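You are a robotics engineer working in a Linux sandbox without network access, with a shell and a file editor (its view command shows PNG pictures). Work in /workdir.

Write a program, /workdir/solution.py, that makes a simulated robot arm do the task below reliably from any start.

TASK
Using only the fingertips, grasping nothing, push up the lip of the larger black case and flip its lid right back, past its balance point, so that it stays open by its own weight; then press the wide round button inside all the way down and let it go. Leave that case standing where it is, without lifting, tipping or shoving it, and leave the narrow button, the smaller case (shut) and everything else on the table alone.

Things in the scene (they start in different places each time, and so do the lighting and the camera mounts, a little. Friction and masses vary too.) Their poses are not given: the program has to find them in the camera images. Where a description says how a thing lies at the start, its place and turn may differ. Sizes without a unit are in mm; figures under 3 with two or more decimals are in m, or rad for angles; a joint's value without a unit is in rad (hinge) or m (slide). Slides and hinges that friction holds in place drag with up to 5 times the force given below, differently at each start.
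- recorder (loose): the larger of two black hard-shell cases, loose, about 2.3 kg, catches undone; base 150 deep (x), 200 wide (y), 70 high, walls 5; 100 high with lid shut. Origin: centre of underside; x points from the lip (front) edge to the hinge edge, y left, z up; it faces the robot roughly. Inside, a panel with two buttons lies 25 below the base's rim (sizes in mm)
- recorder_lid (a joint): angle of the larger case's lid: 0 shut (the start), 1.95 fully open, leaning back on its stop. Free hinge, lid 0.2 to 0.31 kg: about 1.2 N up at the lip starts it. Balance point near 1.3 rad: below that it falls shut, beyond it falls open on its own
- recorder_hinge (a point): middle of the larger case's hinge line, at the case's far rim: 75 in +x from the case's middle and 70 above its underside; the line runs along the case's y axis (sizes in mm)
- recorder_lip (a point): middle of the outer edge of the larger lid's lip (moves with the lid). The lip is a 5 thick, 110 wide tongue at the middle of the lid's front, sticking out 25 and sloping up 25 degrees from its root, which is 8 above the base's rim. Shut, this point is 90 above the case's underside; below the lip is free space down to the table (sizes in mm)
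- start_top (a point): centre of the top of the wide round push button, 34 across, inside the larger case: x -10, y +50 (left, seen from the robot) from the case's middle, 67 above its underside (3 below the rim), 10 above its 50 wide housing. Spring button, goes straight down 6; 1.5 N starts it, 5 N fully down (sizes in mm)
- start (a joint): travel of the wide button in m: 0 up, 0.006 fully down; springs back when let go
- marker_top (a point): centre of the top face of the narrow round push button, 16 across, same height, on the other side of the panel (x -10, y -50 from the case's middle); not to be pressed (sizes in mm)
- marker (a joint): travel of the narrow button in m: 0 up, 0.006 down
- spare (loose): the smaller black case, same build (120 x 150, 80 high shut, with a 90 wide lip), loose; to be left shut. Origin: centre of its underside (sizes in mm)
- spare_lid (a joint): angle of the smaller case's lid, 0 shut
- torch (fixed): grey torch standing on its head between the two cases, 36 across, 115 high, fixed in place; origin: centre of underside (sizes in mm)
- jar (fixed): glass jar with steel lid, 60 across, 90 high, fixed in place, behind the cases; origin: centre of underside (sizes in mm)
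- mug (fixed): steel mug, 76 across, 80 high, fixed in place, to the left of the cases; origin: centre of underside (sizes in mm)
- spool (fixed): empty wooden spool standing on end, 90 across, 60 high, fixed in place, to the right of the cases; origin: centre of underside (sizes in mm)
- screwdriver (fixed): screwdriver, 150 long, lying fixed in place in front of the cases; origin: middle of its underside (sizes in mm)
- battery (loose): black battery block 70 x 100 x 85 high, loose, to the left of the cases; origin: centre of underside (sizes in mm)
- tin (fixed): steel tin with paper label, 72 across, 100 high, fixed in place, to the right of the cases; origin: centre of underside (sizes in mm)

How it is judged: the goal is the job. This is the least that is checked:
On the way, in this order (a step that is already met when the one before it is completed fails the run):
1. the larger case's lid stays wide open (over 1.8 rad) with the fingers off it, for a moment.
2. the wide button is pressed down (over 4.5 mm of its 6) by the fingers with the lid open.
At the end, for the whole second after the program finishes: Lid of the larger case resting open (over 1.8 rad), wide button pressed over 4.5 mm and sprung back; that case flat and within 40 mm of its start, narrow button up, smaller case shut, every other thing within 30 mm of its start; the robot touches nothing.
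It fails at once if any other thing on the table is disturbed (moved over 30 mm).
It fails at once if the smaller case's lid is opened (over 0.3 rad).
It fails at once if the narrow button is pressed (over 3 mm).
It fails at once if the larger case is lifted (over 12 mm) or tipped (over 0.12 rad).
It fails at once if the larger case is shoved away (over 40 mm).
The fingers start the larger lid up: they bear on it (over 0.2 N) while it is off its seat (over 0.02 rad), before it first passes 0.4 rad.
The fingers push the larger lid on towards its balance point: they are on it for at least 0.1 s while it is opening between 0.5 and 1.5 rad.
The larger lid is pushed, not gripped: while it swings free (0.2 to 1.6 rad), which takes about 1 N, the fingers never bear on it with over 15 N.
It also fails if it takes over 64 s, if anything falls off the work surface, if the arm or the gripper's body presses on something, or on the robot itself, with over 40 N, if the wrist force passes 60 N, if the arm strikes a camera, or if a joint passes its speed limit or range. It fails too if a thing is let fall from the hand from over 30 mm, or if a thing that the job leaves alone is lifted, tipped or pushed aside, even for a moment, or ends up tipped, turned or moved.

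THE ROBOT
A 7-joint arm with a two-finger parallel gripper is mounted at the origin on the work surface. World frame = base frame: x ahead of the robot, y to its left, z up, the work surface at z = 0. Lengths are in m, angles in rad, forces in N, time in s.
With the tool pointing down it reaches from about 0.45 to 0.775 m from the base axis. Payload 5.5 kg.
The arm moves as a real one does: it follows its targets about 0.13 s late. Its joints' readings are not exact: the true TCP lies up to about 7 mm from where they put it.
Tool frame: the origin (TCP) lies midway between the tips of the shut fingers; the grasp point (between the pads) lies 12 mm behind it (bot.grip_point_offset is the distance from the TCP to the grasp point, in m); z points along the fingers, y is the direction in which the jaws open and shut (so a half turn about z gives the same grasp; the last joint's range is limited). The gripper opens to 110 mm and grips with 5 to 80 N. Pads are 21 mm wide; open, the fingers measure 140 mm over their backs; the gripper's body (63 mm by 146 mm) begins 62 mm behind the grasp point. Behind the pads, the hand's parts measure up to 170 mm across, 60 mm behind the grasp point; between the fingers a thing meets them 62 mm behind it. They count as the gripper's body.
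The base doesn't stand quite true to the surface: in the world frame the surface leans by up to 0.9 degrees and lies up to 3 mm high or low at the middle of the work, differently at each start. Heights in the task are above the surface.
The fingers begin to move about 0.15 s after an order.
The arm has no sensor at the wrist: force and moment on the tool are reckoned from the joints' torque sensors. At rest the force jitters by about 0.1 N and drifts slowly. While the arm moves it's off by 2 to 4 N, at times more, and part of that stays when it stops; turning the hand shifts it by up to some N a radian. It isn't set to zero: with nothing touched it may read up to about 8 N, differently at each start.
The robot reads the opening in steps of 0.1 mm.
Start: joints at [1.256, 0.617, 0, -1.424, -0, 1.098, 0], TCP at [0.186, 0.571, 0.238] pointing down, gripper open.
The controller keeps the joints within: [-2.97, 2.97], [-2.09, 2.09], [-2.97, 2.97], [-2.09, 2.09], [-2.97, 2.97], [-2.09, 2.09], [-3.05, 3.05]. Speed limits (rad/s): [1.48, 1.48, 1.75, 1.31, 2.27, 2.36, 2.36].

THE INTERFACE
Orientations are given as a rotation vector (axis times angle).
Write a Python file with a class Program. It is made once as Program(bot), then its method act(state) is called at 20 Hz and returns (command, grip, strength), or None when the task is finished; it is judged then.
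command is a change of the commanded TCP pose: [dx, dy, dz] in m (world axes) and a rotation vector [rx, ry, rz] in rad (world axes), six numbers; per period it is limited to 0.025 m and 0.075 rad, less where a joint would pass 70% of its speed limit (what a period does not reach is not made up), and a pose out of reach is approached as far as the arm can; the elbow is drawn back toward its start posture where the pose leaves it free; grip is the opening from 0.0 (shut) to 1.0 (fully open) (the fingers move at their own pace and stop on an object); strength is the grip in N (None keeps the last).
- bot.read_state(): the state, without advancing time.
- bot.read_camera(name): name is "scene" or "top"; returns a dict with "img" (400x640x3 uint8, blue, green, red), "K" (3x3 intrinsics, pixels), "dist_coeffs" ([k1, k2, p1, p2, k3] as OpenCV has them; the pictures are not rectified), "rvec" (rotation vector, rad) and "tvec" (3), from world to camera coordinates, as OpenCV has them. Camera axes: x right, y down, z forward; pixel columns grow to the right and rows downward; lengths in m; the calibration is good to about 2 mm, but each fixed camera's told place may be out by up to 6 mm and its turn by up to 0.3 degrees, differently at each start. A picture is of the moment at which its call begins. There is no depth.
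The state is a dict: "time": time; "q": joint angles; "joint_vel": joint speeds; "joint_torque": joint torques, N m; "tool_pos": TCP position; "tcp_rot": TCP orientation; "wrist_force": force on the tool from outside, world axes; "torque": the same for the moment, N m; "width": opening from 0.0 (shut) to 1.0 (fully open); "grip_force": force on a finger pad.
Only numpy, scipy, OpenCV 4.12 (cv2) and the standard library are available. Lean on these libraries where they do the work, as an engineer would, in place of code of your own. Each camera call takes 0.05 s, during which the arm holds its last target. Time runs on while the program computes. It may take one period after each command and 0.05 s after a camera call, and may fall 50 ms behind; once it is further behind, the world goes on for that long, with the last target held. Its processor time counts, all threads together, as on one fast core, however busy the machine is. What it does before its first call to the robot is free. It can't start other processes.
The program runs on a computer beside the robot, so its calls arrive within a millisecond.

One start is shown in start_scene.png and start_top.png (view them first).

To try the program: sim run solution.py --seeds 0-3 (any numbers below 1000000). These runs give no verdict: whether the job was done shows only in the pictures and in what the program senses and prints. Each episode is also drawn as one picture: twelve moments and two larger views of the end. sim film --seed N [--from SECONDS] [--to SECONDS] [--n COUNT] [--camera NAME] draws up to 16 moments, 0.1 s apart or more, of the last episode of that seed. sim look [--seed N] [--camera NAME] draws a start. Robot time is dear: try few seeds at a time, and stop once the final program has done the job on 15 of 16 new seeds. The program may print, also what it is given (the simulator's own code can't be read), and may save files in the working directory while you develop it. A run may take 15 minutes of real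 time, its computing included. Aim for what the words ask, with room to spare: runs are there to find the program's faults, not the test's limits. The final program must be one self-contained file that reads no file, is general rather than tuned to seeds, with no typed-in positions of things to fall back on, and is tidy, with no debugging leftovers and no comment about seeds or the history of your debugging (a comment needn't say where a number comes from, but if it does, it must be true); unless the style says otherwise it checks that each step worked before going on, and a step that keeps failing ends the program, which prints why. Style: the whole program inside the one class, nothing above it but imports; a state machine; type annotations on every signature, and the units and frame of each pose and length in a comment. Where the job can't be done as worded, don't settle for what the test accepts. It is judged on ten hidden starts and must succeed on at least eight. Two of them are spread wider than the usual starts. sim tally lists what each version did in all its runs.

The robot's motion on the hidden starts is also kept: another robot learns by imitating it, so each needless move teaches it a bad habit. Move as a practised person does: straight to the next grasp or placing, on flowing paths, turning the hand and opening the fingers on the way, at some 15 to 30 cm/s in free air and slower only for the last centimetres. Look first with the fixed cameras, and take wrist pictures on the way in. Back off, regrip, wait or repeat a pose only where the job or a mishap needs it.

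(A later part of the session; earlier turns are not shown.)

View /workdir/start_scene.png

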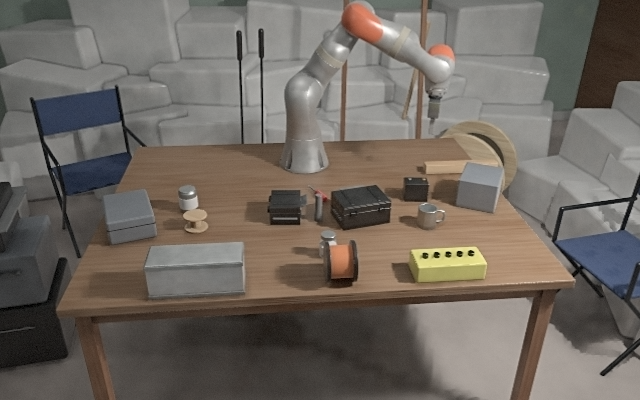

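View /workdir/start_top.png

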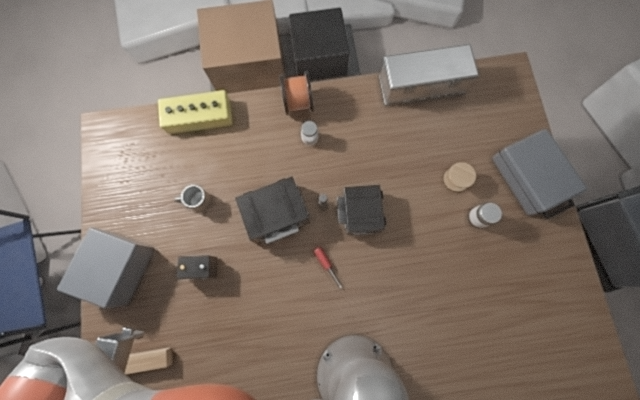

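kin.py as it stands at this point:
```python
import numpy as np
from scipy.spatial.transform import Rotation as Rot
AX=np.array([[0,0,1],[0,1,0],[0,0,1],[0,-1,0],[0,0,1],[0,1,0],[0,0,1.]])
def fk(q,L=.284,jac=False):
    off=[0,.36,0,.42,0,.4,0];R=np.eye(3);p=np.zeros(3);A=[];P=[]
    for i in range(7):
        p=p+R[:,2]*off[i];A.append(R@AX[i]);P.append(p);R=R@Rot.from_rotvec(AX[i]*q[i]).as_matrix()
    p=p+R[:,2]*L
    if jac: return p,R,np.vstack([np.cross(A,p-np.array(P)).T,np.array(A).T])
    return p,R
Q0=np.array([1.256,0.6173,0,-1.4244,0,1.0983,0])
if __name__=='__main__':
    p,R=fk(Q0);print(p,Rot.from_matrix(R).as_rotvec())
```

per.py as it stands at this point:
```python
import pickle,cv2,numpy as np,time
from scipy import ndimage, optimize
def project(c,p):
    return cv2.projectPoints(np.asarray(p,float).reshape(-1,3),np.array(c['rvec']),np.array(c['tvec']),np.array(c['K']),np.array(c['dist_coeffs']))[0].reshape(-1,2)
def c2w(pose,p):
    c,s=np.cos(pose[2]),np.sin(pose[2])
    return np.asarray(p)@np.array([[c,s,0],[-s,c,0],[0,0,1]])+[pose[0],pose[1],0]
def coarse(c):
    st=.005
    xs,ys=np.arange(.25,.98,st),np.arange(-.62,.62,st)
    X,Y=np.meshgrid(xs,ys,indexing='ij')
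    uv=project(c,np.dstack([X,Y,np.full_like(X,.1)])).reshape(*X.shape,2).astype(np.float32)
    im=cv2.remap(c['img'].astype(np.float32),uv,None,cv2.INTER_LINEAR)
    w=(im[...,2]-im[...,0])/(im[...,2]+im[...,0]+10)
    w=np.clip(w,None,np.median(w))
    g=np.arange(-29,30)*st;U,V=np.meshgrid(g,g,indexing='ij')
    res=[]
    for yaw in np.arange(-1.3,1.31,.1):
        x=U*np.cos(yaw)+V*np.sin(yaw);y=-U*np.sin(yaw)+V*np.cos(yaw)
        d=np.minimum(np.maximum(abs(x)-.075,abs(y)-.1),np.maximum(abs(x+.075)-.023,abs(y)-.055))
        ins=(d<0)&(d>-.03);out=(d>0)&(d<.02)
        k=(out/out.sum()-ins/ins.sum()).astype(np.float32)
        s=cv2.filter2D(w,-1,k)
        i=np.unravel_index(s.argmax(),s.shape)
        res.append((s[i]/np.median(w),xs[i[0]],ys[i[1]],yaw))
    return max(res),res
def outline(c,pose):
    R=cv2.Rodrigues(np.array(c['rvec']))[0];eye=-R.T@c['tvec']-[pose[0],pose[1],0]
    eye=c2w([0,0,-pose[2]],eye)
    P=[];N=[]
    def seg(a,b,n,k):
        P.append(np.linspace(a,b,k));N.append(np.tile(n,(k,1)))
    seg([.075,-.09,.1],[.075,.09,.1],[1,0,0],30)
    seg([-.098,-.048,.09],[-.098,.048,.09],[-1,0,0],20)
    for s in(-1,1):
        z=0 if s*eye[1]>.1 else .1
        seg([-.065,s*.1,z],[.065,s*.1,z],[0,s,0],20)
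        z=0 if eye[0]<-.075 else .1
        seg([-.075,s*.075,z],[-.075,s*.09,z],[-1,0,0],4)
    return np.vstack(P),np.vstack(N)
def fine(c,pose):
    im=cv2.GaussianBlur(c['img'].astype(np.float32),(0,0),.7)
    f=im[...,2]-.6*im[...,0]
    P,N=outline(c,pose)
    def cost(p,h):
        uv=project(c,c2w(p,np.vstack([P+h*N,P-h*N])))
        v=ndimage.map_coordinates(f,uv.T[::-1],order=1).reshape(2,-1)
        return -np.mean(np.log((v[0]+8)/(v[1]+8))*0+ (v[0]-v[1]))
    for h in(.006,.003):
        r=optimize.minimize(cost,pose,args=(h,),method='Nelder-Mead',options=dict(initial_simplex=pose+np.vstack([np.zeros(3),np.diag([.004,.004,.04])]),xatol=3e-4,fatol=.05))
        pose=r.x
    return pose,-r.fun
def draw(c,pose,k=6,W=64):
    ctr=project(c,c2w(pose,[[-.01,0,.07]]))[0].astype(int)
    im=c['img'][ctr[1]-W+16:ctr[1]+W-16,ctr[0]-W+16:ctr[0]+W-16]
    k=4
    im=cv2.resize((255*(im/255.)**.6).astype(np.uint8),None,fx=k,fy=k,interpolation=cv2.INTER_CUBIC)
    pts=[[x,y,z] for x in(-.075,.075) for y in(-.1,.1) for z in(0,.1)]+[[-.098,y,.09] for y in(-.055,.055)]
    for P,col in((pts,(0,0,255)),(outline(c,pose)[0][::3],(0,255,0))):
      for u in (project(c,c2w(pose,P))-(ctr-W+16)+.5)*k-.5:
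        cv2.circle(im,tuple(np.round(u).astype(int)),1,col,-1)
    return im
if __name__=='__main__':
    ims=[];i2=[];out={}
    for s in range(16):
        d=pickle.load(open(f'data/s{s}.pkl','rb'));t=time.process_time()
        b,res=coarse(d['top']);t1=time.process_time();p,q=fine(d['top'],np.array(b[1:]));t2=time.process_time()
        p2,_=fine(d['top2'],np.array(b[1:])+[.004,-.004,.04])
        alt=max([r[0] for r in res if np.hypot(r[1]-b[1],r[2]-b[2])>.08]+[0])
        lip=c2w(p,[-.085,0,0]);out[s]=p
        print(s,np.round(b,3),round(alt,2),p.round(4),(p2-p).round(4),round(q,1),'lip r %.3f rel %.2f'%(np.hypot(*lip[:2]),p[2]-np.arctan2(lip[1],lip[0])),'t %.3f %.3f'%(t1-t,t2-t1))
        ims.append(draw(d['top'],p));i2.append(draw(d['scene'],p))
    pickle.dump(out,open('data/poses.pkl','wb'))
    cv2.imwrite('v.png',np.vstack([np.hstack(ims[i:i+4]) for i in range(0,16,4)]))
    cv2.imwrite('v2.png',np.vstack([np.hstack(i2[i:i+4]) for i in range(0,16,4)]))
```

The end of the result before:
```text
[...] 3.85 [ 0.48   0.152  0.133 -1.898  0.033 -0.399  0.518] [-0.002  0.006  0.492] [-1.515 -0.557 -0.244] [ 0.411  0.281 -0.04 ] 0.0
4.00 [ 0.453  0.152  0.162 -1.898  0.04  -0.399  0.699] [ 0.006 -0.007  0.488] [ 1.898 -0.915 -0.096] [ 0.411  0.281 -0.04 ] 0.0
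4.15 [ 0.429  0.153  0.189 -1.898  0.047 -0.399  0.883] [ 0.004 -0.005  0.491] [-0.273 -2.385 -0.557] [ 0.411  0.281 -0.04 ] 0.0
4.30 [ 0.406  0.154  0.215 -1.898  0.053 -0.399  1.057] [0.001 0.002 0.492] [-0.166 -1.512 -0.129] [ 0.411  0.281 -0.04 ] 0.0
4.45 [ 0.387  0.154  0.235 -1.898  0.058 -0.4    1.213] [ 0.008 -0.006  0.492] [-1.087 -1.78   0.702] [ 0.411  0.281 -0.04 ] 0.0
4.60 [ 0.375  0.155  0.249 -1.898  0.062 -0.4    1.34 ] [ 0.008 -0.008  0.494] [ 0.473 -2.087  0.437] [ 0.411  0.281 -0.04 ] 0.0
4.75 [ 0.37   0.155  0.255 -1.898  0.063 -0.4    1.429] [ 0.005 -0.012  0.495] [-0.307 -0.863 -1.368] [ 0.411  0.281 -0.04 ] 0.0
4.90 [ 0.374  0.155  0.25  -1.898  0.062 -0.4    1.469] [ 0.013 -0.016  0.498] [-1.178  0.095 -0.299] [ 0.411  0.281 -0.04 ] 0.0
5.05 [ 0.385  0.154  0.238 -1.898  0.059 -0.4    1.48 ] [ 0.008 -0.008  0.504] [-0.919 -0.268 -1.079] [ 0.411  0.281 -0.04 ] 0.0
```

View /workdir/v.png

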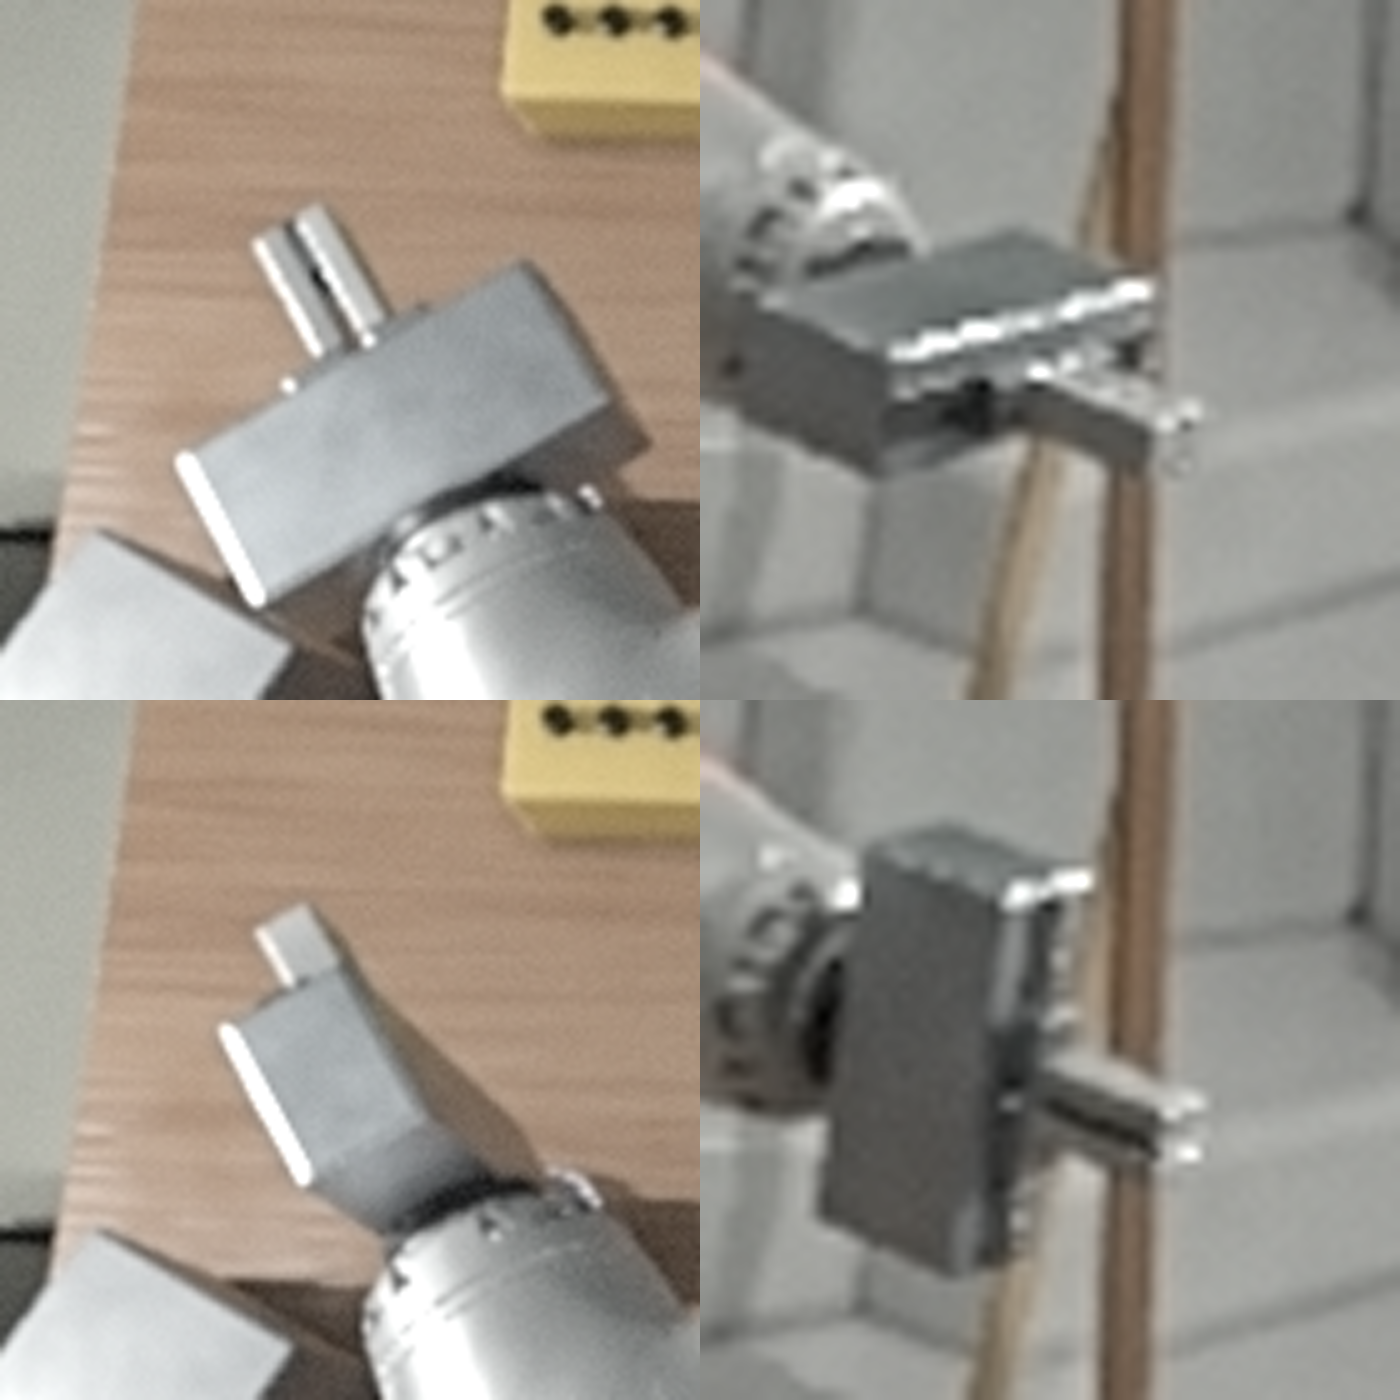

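```bash
cd /workdir; cat > solution.py <<'E'
from collections import deque
from itertools import product
from typing import Any, Callable, Optional

import cv2
import numpy as np
from scipy import ndimage, optimize
from scipy.spatial.transform import Rotation, Slerp


class Program:
    """Flips the larger case's lid open with the shut fingertips and presses the wide button.

    States: look -> reach -> lift -> hover -> press -> release.
    Lengths are in m, angles in rad, forces in N, times in s. Frames:
      world: the robot's base frame.
      case:  origin in the middle of the case's underside, x from lip to hinge, y left, z up.
      tool:  origin at the TCP, z along the fingers, y along the jaws' travel.
    The "nose" is the corner of the fingertips that leads towards the hinge.
    """

    # The case (m, case frame).
    HALF_DEPTH, HALF_WIDTH, HEIGHT = 0.075, 0.100, 0.100
    HINGE = np.array([0.075, 0.0, 0.070])
    LIP_X, LIP_Z, LIP_HALF_WIDTH = -0.100, 0.090, 0.055
    BUTTON = np.array([-0.010, 0.050, 0.067])
    BUTTON_TRAVEL = 0.006
    LID_OPEN = 1.95  # rad

    # The robot.
    PERIOD = 0.05  # s
    SHOULDER = np.array([0.0, 0.0, 0.36])  # m, world frame
    TOOL_LENGTH = 0.2835  # m, wrist centre to TCP
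    MIN_REACH = 0.423  # m, shoulder to wrist centre with the elbow just short of its limit
    TIP_HALF = np.array([0.0105, 0.015, 0.0])  # m, tool frame: half size of the shut tips' end
    DOWN = Rotation.from_rotvec([0.0, np.pi, 0.0])  # tool in case frame: down, jaws along y

    # The motion.
    ENTRY_X = -0.086  # m, case frame: the nose between the lip's edge and the front wall
    PUSH_END = 1.62  # rad about the hinge: where the nose stops, well past the balance point
    FAST, SWING, SLOW = 0.28, 0.15, 0.07  # m/s: in free air, with the lid, near contact
    TURN_RATE = 0.8  # rad/s
    BLEND = np.array([1, 2, 3, 4, 3, 2, 1]) / 16  # moving average that rounds the path's corners
    BUMP_FORCE, PRESS_FORCE = 7.0, 10.0  # N
    HEIGHT_DOUBT = 0.014  # m, how far a height may be from where the arm believes it
    TALLEST = 0.115  # m, height of the tallest neighbour
    MAX_TRIES = 3

    # The plan view made from the top picture (m, world frame, at the height of the shut lid).
    CELL = 0.005
    MAP_X, MAP_Y = np.arange(0.15, 0.98, CELL), np.arange(-0.65, 0.65, CELL)

    def __init__(self, bot: Any) -> None:
        self.bot = bot
        self.templates = {yaw: self.case_template(yaw) for yaw in np.arange(-1.4, 1.41, 0.1)}
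        self.postures = self.list_postures()
        self.step: Optional[Callable[[dict], None]] = self.look
        self.tries = 0
        self.case = np.zeros(3)  # x, y (m) and yaw (rad) of the case, world frame
        self.depth_fix = 0.0  # m along case x, learnt from a bump or a miss
        self.entry_rot = self.DOWN  # tool in case frame when it goes under the lip
        self.entry_nose = np.zeros(3)  # m, case frame
        self.first_view: dict = {}
        # Poses below are TCP position (m) and quaternion, world frame.
        self.path: deque = deque()  # still to come, one per period
        self.recent: deque = deque(maxlen=len(self.BLEND))  # being blended
        self.sent: deque = deque(maxlen=4)  # last commanded
        self.forces: deque = deque(maxlen=10)  # N, world frame
        self.rest_force = np.zeros(3)  # N, world frame: the reading with nothing touched
        self.deadline = 0.0  # s

    # ------------------------------------------------------------------ state machine

    def act(self, state: dict) -> Optional[tuple]:
        """Runs the current state, then commands the next pose on the path, fingers shut."""
        if not self.sent:
            self.sent.append(self.measured(state))
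            self.halt(self.sent[-1])
        self.forces.append(np.array(state["wrist_force"]))
        self.step(state)
        if self.step is None:
            return None
        self.recent.append(self.path.popleft() if self.path else self.recent[-1])
        pose, last = self.BLEND @ np.array(self.recent), self.sent[-1]
        self.sent.append(pose)
        turn = Rotation.from_quat(pose[3:]) * Rotation.from_quat(last[3:]).inv()
        return np.r_[pose[:3] - last[:3], turn.as_rotvec()], 0.0, 20.0

    def look(self, state: dict) -> None:
        """Finds the case, chooses how to hold the hand and sets off for the lip."""
        view = self.bot.read_camera("top")
        warmth = self.plan_view(view)
        case = self.find_case(view, warmth)
        if case is None:
            self.retry(self.look, "the larger case is not to be seen")
            return
        self.case, self.first_view = case, view
        if not self.choose_posture(warmth):
            self.give_up("the hand has no way in under the lip")
            return
        self.plan_reach()

    def reach(self, state: dict) -> None:
        """Travels to the front of the lip."""
        if not self.path:
            self.plan_lift()

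    def lift(self, state: dict) -> None:
        """Scoops under the lip and carries the lid over, easing off if the case is bumped."""
        if not self.path:
            self.move([(self.BUTTON + [0.0, 0.0, 0.060], self.DOWN, 0.8 * self.FAST)])
            self.step = self.hover

    def hover(self, state: dict) -> None:
        """Comes over the button and makes sure that the lid lies open."""
        if not self.path:
            self.move([(self.BUTTON + [0.0, 0.0, 0.035], self.DOWN, self.SWING),
                       (self.BUTTON + [0.0, 0.0, self.HEIGHT_DOUBT], self.DOWN, self.SLOW)])
            self.step = self.descend

    def descend(self, state: dict) -> None:
        """Comes down to just above the button."""
        if not self.path:
            self.path.extend(self.recent[-1] - [0, 0, 0.001 * i, 0, 0, 0, 0] for i in (1, 2, 3))
            self.deadline = state["time"] + 6.0
            self.rest_force = np.mean(self.forces, axis=0)
            self.step = self.press

    def press(self, state: dict) -> None:
        """Presses, ever slower as the force grows, until the button is on its stop."""
        if self.path:
            return
        force = self.felt()[2]
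        height = state["tool_pos"][2] - (self.BUTTON[2] - self.BUTTON_TRAVEL)
        if force > self.PRESS_FORCE or height < -self.HEIGHT_DOUBT or state["time"] > self.deadline:
            self.halt(self.sent[-1])
            self.move([(self.BUTTON + [0.0, 0.0, 0.080], self.DOWN, self.SWING)])
            self.step = self.release
            return
        speed = np.interp(force, [1.5, 4.5], [0.022, 0.007])
        self.halt(self.sent[-1] - [0, 0, speed * self.PERIOD, 0, 0, 0, 0])

    def release(self, state: dict) -> None:
        """Lets the button go and rises clear of the case."""
        if not self.path and np.linalg.norm(state["tool_pos"] - self.recent[-1][:3]) < 0.003:
            self.step = None

    def retry(self, step: Callable[[dict], None], why: str) -> bool:
        """Goes on with the given state, or ends the program if too much has gone wrong."""
        self.tries += 1
        if self.tries > self.MAX_TRIES:
            self.give_up(why)
            return False
        print(f"Trying again: {why}.")
        self.step = step
        return True

    def give_up(self, why: str) -> None:
        print(f"Stopped: {why}.")
        self.step = None

    def felt(self) -> np.ndarray:
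        """Contact force on the tool (N, world frame)."""
        return (self.forces[-1] + self.forces[-2]) / 2 - self.rest_force

    # ------------------------------------------------------------------ paths

    def plan_reach(self) -> None:
        """Queues a sweep round the base, over the neighbours and down to the front of the lip."""
        start = self.path[-1] if self.path else self.recent[-1]
        nose = np.array([self.LIP_X - 0.030, self.entry_nose[1], self.LIP_Z + 0.015])
        goal = self.to_world(self.tcp_for(nose, self.entry_rot, 0.0))
        (r0, a0), (r1, a1) = ((np.hypot(p[0], p[1]), np.arctan2(p[1], p[0])) for p in (start, goal))
        u = np.linspace(0.0, 1.0, 60)[1:]
        to_go = (1 - u) * np.hypot(r1 - r0, r1 * (a1 - a0))
        radius, bearing = r0 + (r1 - r0) * u, a0 + (a1 - a0) * u
        cruise = start[2] + (self.TALLEST + 0.075 - start[2]) * u
        height = goal[2] + (cruise - goal[2]) * np.sqrt(1 - np.clip(1 - to_go / 0.12, 0, 1) ** 2)
        ends = Rotation.concatenate([self.yaw(-a0) * Rotation.from_quat(start[3:]),
                                     self.yaw(self.case[2] - a1) * self.entry_rot])
        self.queue(np.c_[radius * np.cos(bearing), radius * np.sin(bearing), height],
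                   self.yaw(bearing) * Slerp([0, 1], ends)(u),
                   np.interp(height, [goal[2], goal[2] + 0.06], [self.SWING, self.FAST]))
        self.step = self.reach

    def plan_lift(self) -> None:
        """Queues the scoop under the lip and the arc about the hinge."""
        rot, (_, y, z) = self.entry_rot, self.entry_nose
        scoop = [([self.LIP_X - 0.014, y, z + 0.012], self.SWING),
                 ([self.LIP_X, y, z], self.SLOW), (self.entry_nose, self.SLOW)]
        self.move([(self.tcp_for(np.array(nose), rot, 0.0), rot, speed) for nose, speed in scoop])
        self.plan_arc()

    def plan_arc(self) -> None:
        """Queues the nose's arc, which winds in a little while the hand comes square to the case."""
        square = Rotation.from_rotvec([0.0, -0.4, 0.0]) * self.DOWN
        turn = Slerp([0, 1], Rotation.concatenate([self.entry_rot, square]))
        points = []
        for angle in np.linspace(0.0, self.PUSH_END, 28):
            share = np.interp(angle, [0.25, self.PUSH_END], [0.0, 1.0])
            nose = self.arc_point(angle, self.entry_nose[1] * (1 - share))
            speed = np.interp(angle, [0.1, 0.35, 1.3, self.PUSH_END],
                              [self.SLOW, self.SWING, self.SWING, 0.7 * self.SWING])
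            rot = turn(share)
            points.append((self.tcp_for(nose, rot, angle), rot, speed))
        self.move(points)
        self.step = self.lift

    def arc_point(self, angle: float, y: float) -> np.ndarray:
        """The nose (m, case frame) at an angle about the hinge; 0 is level with the rim."""
        radius = self.HINGE[0] - self.ENTRY_X - np.interp(angle, [0, 0.12, 0.5], [0, 0.003, 0.006])
        return self.HINGE + [-radius * np.cos(angle), y, radius * np.sin(angle)]

    def tcp_for(self, nose: np.ndarray, rot: Rotation, angle: float) -> np.ndarray:
        """The TCP (m, case frame) that puts the nose there, at that angle about the hinge."""
        inward = rot.inv().apply([np.cos(angle), 0.0, -np.sin(angle)])
        return nose - rot.apply(self.TIP_HALF * np.clip(5 * inward, -1, 1))

    def move(self, points: list) -> None:
        """Queues waypoints of TCP position (m), orientation and speed (m/s), case frame."""
        positions, rots, speeds = zip(*points)
        self.queue(self.to_world(np.array(positions)),
                   self.yaw(self.case[2]) * Rotation.concatenate(rots), np.array(speeds))

    def queue(self, positions: np.ndarray, rots: Rotation, speeds: np.ndarray) -> None:
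        """Samples world-frame waypoints once per period and adds them to the path."""
        start = self.path[-1] if self.path else self.recent[-1]
        rots = Rotation.concatenate([Rotation.from_quat(start[3:]), self.reachable(positions, rots)])
        positions = np.vstack([start[:3], positions])
        wrists = positions - rots.apply([0.0, 0.0, self.TOOL_LENGTH])
        spans = np.max([np.linalg.norm(np.diff(positions, axis=0), axis=1) / speeds,
                        np.linalg.norm(np.diff(wrists, axis=0), axis=1) / (1.25 * self.FAST),
                        (rots[1:] * rots[:-1].inv()).magnitude() / self.TURN_RATE], axis=0)
        times = np.r_[0.0, np.cumsum(spans + 1e-6)]
        ticks = np.linspace(0.0, times[-1], max(round(times[-1] / self.PERIOD), 1) + 1)[1:]
        track = np.column_stack([np.interp(ticks, times, axis) for axis in positions.T])
        last = start[3:]
        for position, quat in zip(track, Slerp(times, rots)(ticks).as_quat()):
            last = quat if quat @ last > 0 else -quat
            self.path.append(np.r_[position, last])

    def reachable(self, positions: np.ndarray, rots: Rotation) -> Rotation:
        """Tilts the tool (world frame) just enough to keep the elbow within its range."""
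        out = positions - self.SHOULDER
        span = np.linalg.norm(out, axis=1)
        cosine = (span**2 + self.TOOL_LENGTH**2 - self.MIN_REACH**2) / (2 * span * self.TOOL_LENGTH)
        axis = rots.apply([0.0, 0.0, 1.0])
        normal = np.cross(out, axis)
        sine = np.linalg.norm(normal, axis=1)
        lack = np.arccos(np.clip(cosine, -1, 1)) - np.arctan2(sine, np.sum(out * axis, axis=1))
        return Rotation.from_rotvec(normal * (np.maximum(lack, 0) / (sine + 1e-9))[:, None]) * rots

    def halt(self, pose: np.ndarray) -> None:
        """Drops the path and commands this pose (world frame) without blending."""
        self.path.clear()
        self.recent.extend([pose] * len(self.BLEND))

    @staticmethod
    def measured(state: dict) -> np.ndarray:
        """TCP position (m) and quaternion, world frame."""
        return np.r_[state["tool_pos"], Rotation.from_rotvec(state["tcp_rot"]).as_quat()]

    @staticmethod
    def yaw(angle: Any) -> Rotation:
        return Rotation.from_rotvec(np.multiply.outer(angle, [0.0, 0.0, 1.0]))

    def to_world(self, points: np.ndarray, case: Optional[np.ndarray] = None) -> np.ndarray:
        """Case frame to world frame (m), for the case as found unless another pose is given."""
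        x, y, yaw = self.case if case is None else case
        return points @ self.yaw(yaw).as_matrix().T + [x, y, 0.0]

    # ------------------------------------------------------------------ how to hold the hand

    def list_postures(self) -> dict:
        """Ways of putting the fingertips under the lip that keep the hand's body off the case.

        Leaning straight back is best, but near the base the elbow only allows it if the wrist
        also swings out to one side. All positions are in m, case frame.
        """
        grid = np.array(list(product(np.radians([20, 25, 30, 35, 40, 45]),
                                     np.radians(np.arange(-55, 56, 5)),
                                     np.radians([-45, -30, -15, 0, 15, 30, 45]),
                                     [-0.025, 0.0, 0.025])))
        lean, swing, roll, y = grid.T
        rots = Rotation.from_euler("YXZ", np.c_[-lean, swing, roll]) * self.DOWN
        # Low enough for the fingers' sloping side to pass under the lip's edge.
        z = np.maximum(self.LIP_Z - 0.005 - (self.ENTRY_X - self.LIP_X + 0.005) / np.tan(lean), 0.048)
        noses = np.c_[np.full_like(y, self.ENTRY_X), y, z]
        tcps = self.tcp_for(noses, rots, 0.0)

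        # Points on the hand, tool frame.
        body = list(product([-0.032, 0.0, 0.032], np.linspace(-0.073, 0.073, 9), [-0.074, -0.11, -0.147]))
        flange = [(0.052 * np.cos(a), 0.052 * np.sin(a), h)
                  for a in np.arange(8) * np.pi / 4 for h in (-0.16, -0.20)]
        fingers = list(product([-0.011, 0.011], [-0.015, 0.015], [0.0, -0.035]))
        hand = np.einsum("nij,kj->nki", rots.as_matrix(), body + flange + fingers) + tcps[:, None]
        bulk = hand[:, :-len(fingers)]
        gap = self.case_distance(bulk).min(axis=1)
        cost = (2.0 * np.abs(lean - np.radians(40)) + swing**2 + 0.3 * np.abs(swing)
                + 0.3 * np.abs(roll) + 4.0 * np.abs(y) + 60.0 * np.maximum(0.030 - gap, 0))
        keep = (gap > 0.015) & (bulk[..., 2].min(axis=1) > 0.045)
        wrists = tcps - rots.apply([0.0, 0.0, self.TOOL_LENGTH])
        return {"rot": rots[keep], "nose": noses[keep], "wrist": wrists[keep],
                "hand": hand[keep], "cost": cost[keep]}

    def case_distance(self, points: np.ndarray) -> np.ndarray:
        """Distance (m) from case-frame points to the shut case with its lip."""
        boxes = (([-self.HALF_DEPTH, -self.HALF_WIDTH, 0.0], [self.HALF_DEPTH, self.HALF_WIDTH, self.HEIGHT]),
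                 ([self.LIP_X, -self.LIP_HALF_WIDTH, self.HINGE[2]], [0.0, self.LIP_HALF_WIDTH, self.LIP_Z]))
        return np.min([np.linalg.norm(points - np.clip(points, low, high), axis=-1)
                       for low, high in boxes], axis=0)

    def choose_posture(self, warmth: np.ndarray) -> bool:
        """Picks the best posture that the arm can reach and that keeps off the neighbours."""
        options = self.postures
        reach = np.linalg.norm(self.to_world(options["wrist"]) - self.SHOULDER, axis=1)
        index = np.flatnonzero(reach > self.MIN_REACH)
        if not index.size:
            return False
        hand = self.to_world(options["hand"][index])
        cells = np.rint((hand[..., :2] - [self.MAP_X[0], self.MAP_Y[0]]) / self.CELL).astype(int)
        room = self.neighbour_distance(warmth)
        cells = np.clip(cells, 0, np.array(room.shape) - 1)
        gap = np.maximum(room[cells[..., 0], cells[..., 1]], hand[..., 2] - self.TALLEST).min(axis=1)
        best = index[np.argmin(options["cost"][index] + 80.0 * np.maximum(0.035 - gap, 0))]
        self.entry_rot, self.entry_nose = options["rot"][best], options["nose"][best]
        return True

    def neighbour_distance(self, warmth: np.ndarray) -> np.ndarray:
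        """Distance (m) from each map cell to the nearest grey or black thing other than the case."""
        local = (self.map_points() - [*self.case[:2], 0.0]) @ self.yaw(self.case[2]).as_matrix()
        things = (warmth < 0.5) & (self.case_distance(local) > 0.018)
        things = ndimage.binary_opening(things, np.ones((3, 3)))
        return ndimage.distance_transform_edt(~things) * self.CELL

    # ------------------------------------------------------------------ vision

    @staticmethod
    def project(view: dict, points: np.ndarray) -> np.ndarray:
        """Pixels (column, row) of world-frame points (m)."""
        pixels, _ = cv2.projectPoints(points.reshape(-1, 3), np.array(view["rvec"]), np.array(view["tvec"]),
                                      np.array(view["K"]), np.array(view["dist_coeffs"]))
        return pixels.reshape(*points.shape[:-1], 2)

    def map_points(self) -> np.ndarray:
        """The cells of the plan view (m, world frame)."""
        x, y = np.meshgrid(self.MAP_X, self.MAP_Y, indexing="ij")
        return np.dstack([x, y, np.full_like(x, self.HEIGHT)])

    def plan_view(self, view: dict) -> np.ndarray:
        """Map of colour warmth: about 1 on the wood, lit or in shadow, and 0 on grey or black."""
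        pixels = self.project(view, self.map_points()).astype(np.float32)
        image = cv2.remap(view["img"].astype(np.float32), pixels, None, cv2.INTER_LINEAR)
        warmth = (image[..., 2] - image[..., 0]) / (image[..., 2] + image[..., 0] + 10)
        return np.minimum(warmth / np.median(warmth), 1.0)

    def case_template(self, yaw: float) -> np.ndarray:
        """Filter that compares a band outside the outline of lid and lip with one inside."""
        u, v = np.mgrid[-29:30, -29:30] * self.CELL
        x, y = u * np.cos(yaw) + v * np.sin(yaw), v * np.cos(yaw) - u * np.sin(yaw)
        lid = np.maximum(np.abs(x) - self.HALF_DEPTH, np.abs(y) - self.HALF_WIDTH)
        lip = np.maximum(np.maximum(self.LIP_X - x, x), np.abs(y) - self.LIP_HALF_WIDTH)
        distance = np.minimum(lid, lip)
        inside, outside = (distance < 0) & (distance > -0.03), (distance > 0) & (distance < 0.02)
        return (outside / outside.sum() - inside / inside.sum()).astype(np.float32)

    def find_case(self, view: dict, warmth: np.ndarray) -> Optional[np.ndarray]:
        """The shut case's x, y (m) and yaw (rad), world frame, or None if nothing fits."""
        matches = []
        for yaw, template in self.templates.items():
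            _, score, _, (column, row) = cv2.minMaxLoc(cv2.filter2D(warmth, -1, template))
            matches.append((score, self.MAP_X[row], self.MAP_Y[column], yaw))
        score, *case = max(matches)
        return self.fit_outline(view, np.array(case)) if score > 0.4 else None

    def fit_outline(self, view: dict, case: np.ndarray) -> np.ndarray:
        """Refines the case's pose so that its outline lies where the wood's colour ends."""
        eye = Rotation.from_rotvec(view["rvec"]).inv().apply(-np.array(view["tvec"]))  # m, world frame
        eye = self.yaw(-case[2]).apply(eye - [*case[:2], 0.0])  # m, case frame
        # Straight edges: both ends (m, case frame) and the outward normal.
        edges = [([self.HALF_DEPTH, -0.09, self.HEIGHT], [self.HALF_DEPTH, 0.09, self.HEIGHT], [1, 0, 0]),
                 ([self.LIP_X, -0.045, self.LIP_Z], [self.LIP_X, 0.045, self.LIP_Z], [-1, 0, 0])]
        for side in (-1, 1):
            z = 0.0 if side * eye[1] > self.HALF_WIDTH else self.HEIGHT
            edges.append(([-0.065, side * self.HALF_WIDTH, z], [0.065, side * self.HALF_WIDTH, z], [0, side, 0]))
        points = np.vstack([np.linspace(a, b, 25) for a, b, _ in edges])
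        across = 0.005 * np.repeat([normal for _, _, normal in edges], 25, axis=0)
        pairs = np.stack([points - across, points + across])
        colour = cv2.GaussianBlur(view["img"][..., 2].astype(np.float32) - view["img"][..., 0], (0, 0), 0.8)

        def misfit(pose: np.ndarray) -> float:
            pixels = self.project(view, self.to_world(pairs, pose))
            inside, outside = ndimage.map_coordinates(colour, [pixels[..., 1], pixels[..., 0]], order=1)
            return float(np.mean(inside - outside))

        simplex = case + np.vstack([np.zeros(3), np.diag([0.005, 0.005, 0.05])])
        return optimize.minimize(misfit, case, method="Nelder-Mead",
                                 options={"initial_simplex": simplex, "xatol": 3e-4, "fatol": 0.05}).x
E
cat > offl.py <<'E'
import pickle,cv2,numpy as np,time,sys
from scipy.spatial.transform import Rotation as Rot
from solution import Program
from kin import *
import per
np.set_printoptions(precision=3,suppress=True,linewidth=200)
LIM=np.array([1.48,1.48,1.75,1.31,2.27,2.36,2.36])
class Bot:
    def __init__(s,d):s.d=d
    def read_camera(s,n):return s.d[n]
g=np.linspace
body=np.array([(x,y,z) for x in g(-.0315,.0315,5) for y in g(-.073,.073,21) for z in g(-.147,-.074,6)])
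def boxd(p,lo,hi):return np.linalg.norm(p-np.clip(p,lo,hi),axis=-1)
def simulate(P,case=None):
    q=Q0.copy();p,R=fk(q,.2835);t=0;Q=[q];ph=[];tr=[]
    while t<30:
        st=dict(time=t,tool_pos=p,tcp_rot=Rot.from_matrix(R).as_rotvec(),wrist_force=np.zeros(3),q=q)
        r=P.act(st)
        if r is None or P.step.__name__=='press':break
        p=p+r[0][:3];R=Rot.from_rotvec(r[0][3:]).as_matrix()@R
        for k in range(3):
            a,B,J=fk(q,.2835,True);e=np.r_[p-a,Rot.from_matrix(R@B.T).as_rotvec()]
            Ji=np.linalg.pinv(J);q=q+Ji@e+(np.eye(7)-Ji@J)@(Q0-q)*.02
        Q.append(q);t+=.05;ph.append(P.step.__name__);tr.append((p,R))
    Q=np.array(Q);sp=np.abs(np.diff(Q,axis=0))/.05/LIM
    C=P.yaw(P.case[2]).as_matrix();o=np.r_[P.case[:2],0];gap=1;th=0;low=1
    for (p,R),h in zip(tr,ph):
        pl=(p-o)@C;Rl=C.T@R;b=body@Rl.T+pl
        if h=='lift':
            n=np.array([(x,y,0) for x in(-.0105,.0105) for y in(-.015,.015)])@Rl.T+pl-P.HINGE
            if pl[0]>-.11 and (th>0 or pl[2]<.075):th=max(th,1e-6,np.arctan2(n[:,2],-n[:,0]).max()-.03)
        elif th>0: th=min(1.95,th+.05)
        l=Rot.from_rotvec([0,-th,0]).apply(b-P.HINGE)+P.HINGE
        gap=min(gap,boxd(b,[-.075,-.1,0],[.075,.1,.07]).min(),boxd(l,[-.075,-.1,.07],[.075,.1,.1]).min(),boxd(l,[-.1,-.055,.075],[-.075,.055,.092]).min())
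        low=min(low,b[:,2].min())
    e=np.degrees((P.entry_rot*P.DOWN.inv()).as_euler('YXZ'))
    return dict(t=t,e=e.round(),nose=P.entry_nose,sp=sp.max(0).round(2),qmax=np.abs(Q).max(0).round(2),gap=round(gap*1e3),low=round(low*1e3)),tr
if __name__=='__main__':
  ims=[];i2=[]
  for s in range(16):
    d=pickle.load(open(f'data/s{s}.pkl','rb'));P=Program(Bot(d))
    t=time.process_time();w=P.plan_view(d['top']);P.case=P.find_case(d['top'],w);t1=time.process_time();P.choose_posture(w);t2=time.process_time()
    r,tr=simulate(P);print(s,P.case,'cpu %.2f %.2f'%(t1-t,t2-t1),*[f'{k}={v}' for k,v in r.items() if k!='t'],round(r['t'],1))
    ims.append(per.draw(d['top'],P.case))
    im=cv2.cvtColor((np.clip(w,0,1)*200).astype(np.uint8),cv2.COLOR_GRAY2BGR);im[P.neighbour_distance(w)==0]=(0,0,200)
    im=cv2.resize(im,None,fx=2,fy=2)
    for p,R in tr:
        b=body@R.T+p
        for x in b[b[:,2]<.125][::3]: im[int((x[0]-P.MAP_X[0])/.0025),int((x[1]-P.MAP_Y[0])/.0025)]=(255,0,0)
    for p,R in tr: cv2.circle(im,(int((p[1]-P.MAP_Y[0])/.0025),int((p[0]-P.MAP_X[0])/.0025)),1,(0,255,0),-1)
    i2.append(im[::-1,::-1][70:])
  cv2.imwrite('v.png',np.vstack([np.hstack(ims[i:i+4]) for i in range(0,16,4)]))
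  cv2.imwrite('v2.png',np.vstack([np.hstack(i2[i:i+4]) for i in range(0,16,4)]))
E
sed -i 's/-.098/-.1/g' per.py; python3 offl.py
```

View /workdir/v.png

View /workdir/v2.png

```text
0 [ 0.527  0.283 -0.387] cpu 0.13 0.02 e=[-40.   0.   0.] nose=[-0.086 -0.025  0.062] sp=[0.39 0.51 0.36 0.34 0.3  0.21 0.36] qmax=[1.78 1.12 1.03 2.01 0.41 1.1  1.41] gap=45 low=92 6.4
1 [ 0.594 -0.211  0.374] cpu 0.13 0.02 e=[-40.   0.   0.] nose=[-0.086  0.     0.062] sp=[0.44 0.29 0.17 0.36 0.31 0.12 0.43] qmax=[1.26 0.89 0.61 2.   1.7  1.1  2.54] gap=45 low=92 7.9
2 [0.508 0.29  0.14 ] cpu 0.14 0.01 e=[-20.  -5.   0.] nose=[-0.086  0.     0.048] sp=[0.21 0.34 0.27 0.43 0.12 0.22 0.28] qmax=[1.26 0.83 0.59 2.06 0.27 1.1  0.7 ] gap=25 low=97 6.0
3 [ 0.471 -0.233 -0.258] cpu 0.14 0.01 e=[-40.  40. -15.] nose=[-0.086 -0.025  0.062] sp=[0.44 0.37 0.19 0.3  0.3  0.32 0.37] qmax=[1.26 0.95 0.64 2.06 1.45 1.38 2.06] gap=24 low=48 7.7
4 [ 0.627  0.105 -0.159] cpu 0.13 0.02 e=[-40. -15.   0.] nose=[-0.086  0.     0.062] sp=[0.38 0.51 0.45 0.43 0.24 0.23 0.28] qmax=[1.4  1.07 0.96 2.06 0.37 1.1  0.92] gap=32 low=78 6.4
5 [ 0.563 -0.225 -0.106] cpu 0.10 0.01 e=[-40.  20.   0.] nose=[-0.086 -0.025  0.062] sp=[0.42 0.35 0.22 0.4  0.33 0.2  0.41] qmax=[1.26 0.89 0.72 2.06 1.77 1.11 2.3 ] gap=33 low=73 7.7
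6 [0.473 0.262 0.021] cpu 0.09 0.01 e=[-40. -20.   0.] nose=[-0.086  0.025  0.062] sp=[0.54 0.53 0.35 0.45 0.23 0.23 0.44] qmax=[1.85 1.12 1.05 2.06 0.45 1.1  1.49] gap=33 low=74 6.2
7 [ 0.603 -0.203 -0.121] cpu 0.09 0.01 e=[-40.  20.   0.] nose=[-0.086  0.     0.062] sp=[0.46 0.35 0.23 0.45 0.37 0.21 0.42] qmax=[1.26 0.9  0.76 2.06 1.89 1.1  2.23] gap=28 low=73 7.5
8 [0.49  0.272 0.413] cpu 0.09 0.01 e=[-40. -40.  15.] nose=[-0.086  0.025  0.062] sp=[0.67 0.58 0.46 0.54 0.33 0.26 0.49] qmax=[1.85 1.22 1.02 2.06 0.64 1.1  1.3 ] gap=23 low=47 5.9
9 [ 0.442 -0.239  0.197] cpu 0.10 0.01 e=[-40.  20.   0.] nose=[-0.086  0.     0.062] sp=[0.43 0.34 0.17 0.23 0.25 0.17 0.33] qmax=[1.26 0.86 0.52 2.06 1.28 1.2  2.51] gap=28 low=74 7.9
10 [ 0.566  0.163 -0.203] cpu 0.10 0.01 e=[-40. -15.   0.] nose=[-0.086  0.     0.062] sp=[0.44 0.52 0.4  0.38 0.25 0.22 0.34] qmax=[1.59 1.12 1.01 2.06 0.35 1.1  1.21] gap=32 low=78 6.4
11 [ 0.539  0.173 -0.807] cpu 0.09 0.02 e=[-40.   0.   0.] nose=[-0.086  0.     0.062] sp=[0.35 0.41 0.28 0.24 0.19 0.15 0.31] qmax=[1.59 1.19 1.04 1.8  0.48 1.1  1.6 ] gap=45 low=92 6.9
12 [ 0.57  -0.234 -0.128] cpu 0.10 0.01 e=[-40.  15. -15.] nose=[-0.086 -0.025  0.062] sp=[0.4  0.35 0.22 0.41 0.35 0.19 0.35] qmax=[1.26 0.92 0.79 2.06 1.88 1.1  2.04] gap=39 low=66 7.9
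13 [ 0.525 -0.095  0.151] cpu 0.11 0.01 e=[-40.  30. -15.] nose=[-0.086 -0.025  0.062] sp=[0.44 0.37 0.2  0.3  0.28 0.25 0.34] qmax=[1.26 0.88 0.5  2.06 1.44 1.21 2.09] gap=30 low=55 7.3
14 [ 0.585 -0.257  0.325] cpu 0.10 0.01 e=[-40.   0.  15.] nose=[-0.086  0.025  0.062] sp=[0.48 0.31 0.21 0.39 0.3  0.13 0.46] qmax=[1.26 0.9  0.69 2.06 1.77 1.1  2.85] gap=45 low=79 8.0
15 [ 0.514  0.141 -0.265] cpu 0.09 0.01 e=[-40. -15.  15.] nose=[-0.086  0.025  0.062] sp=[0.48 0.52 0.34 0.42 0.21 0.21 0.37] qmax=[1.62 1.1  1.02 2.06 0.42 1.1  1.26] gap=37 low=66 6.3
```

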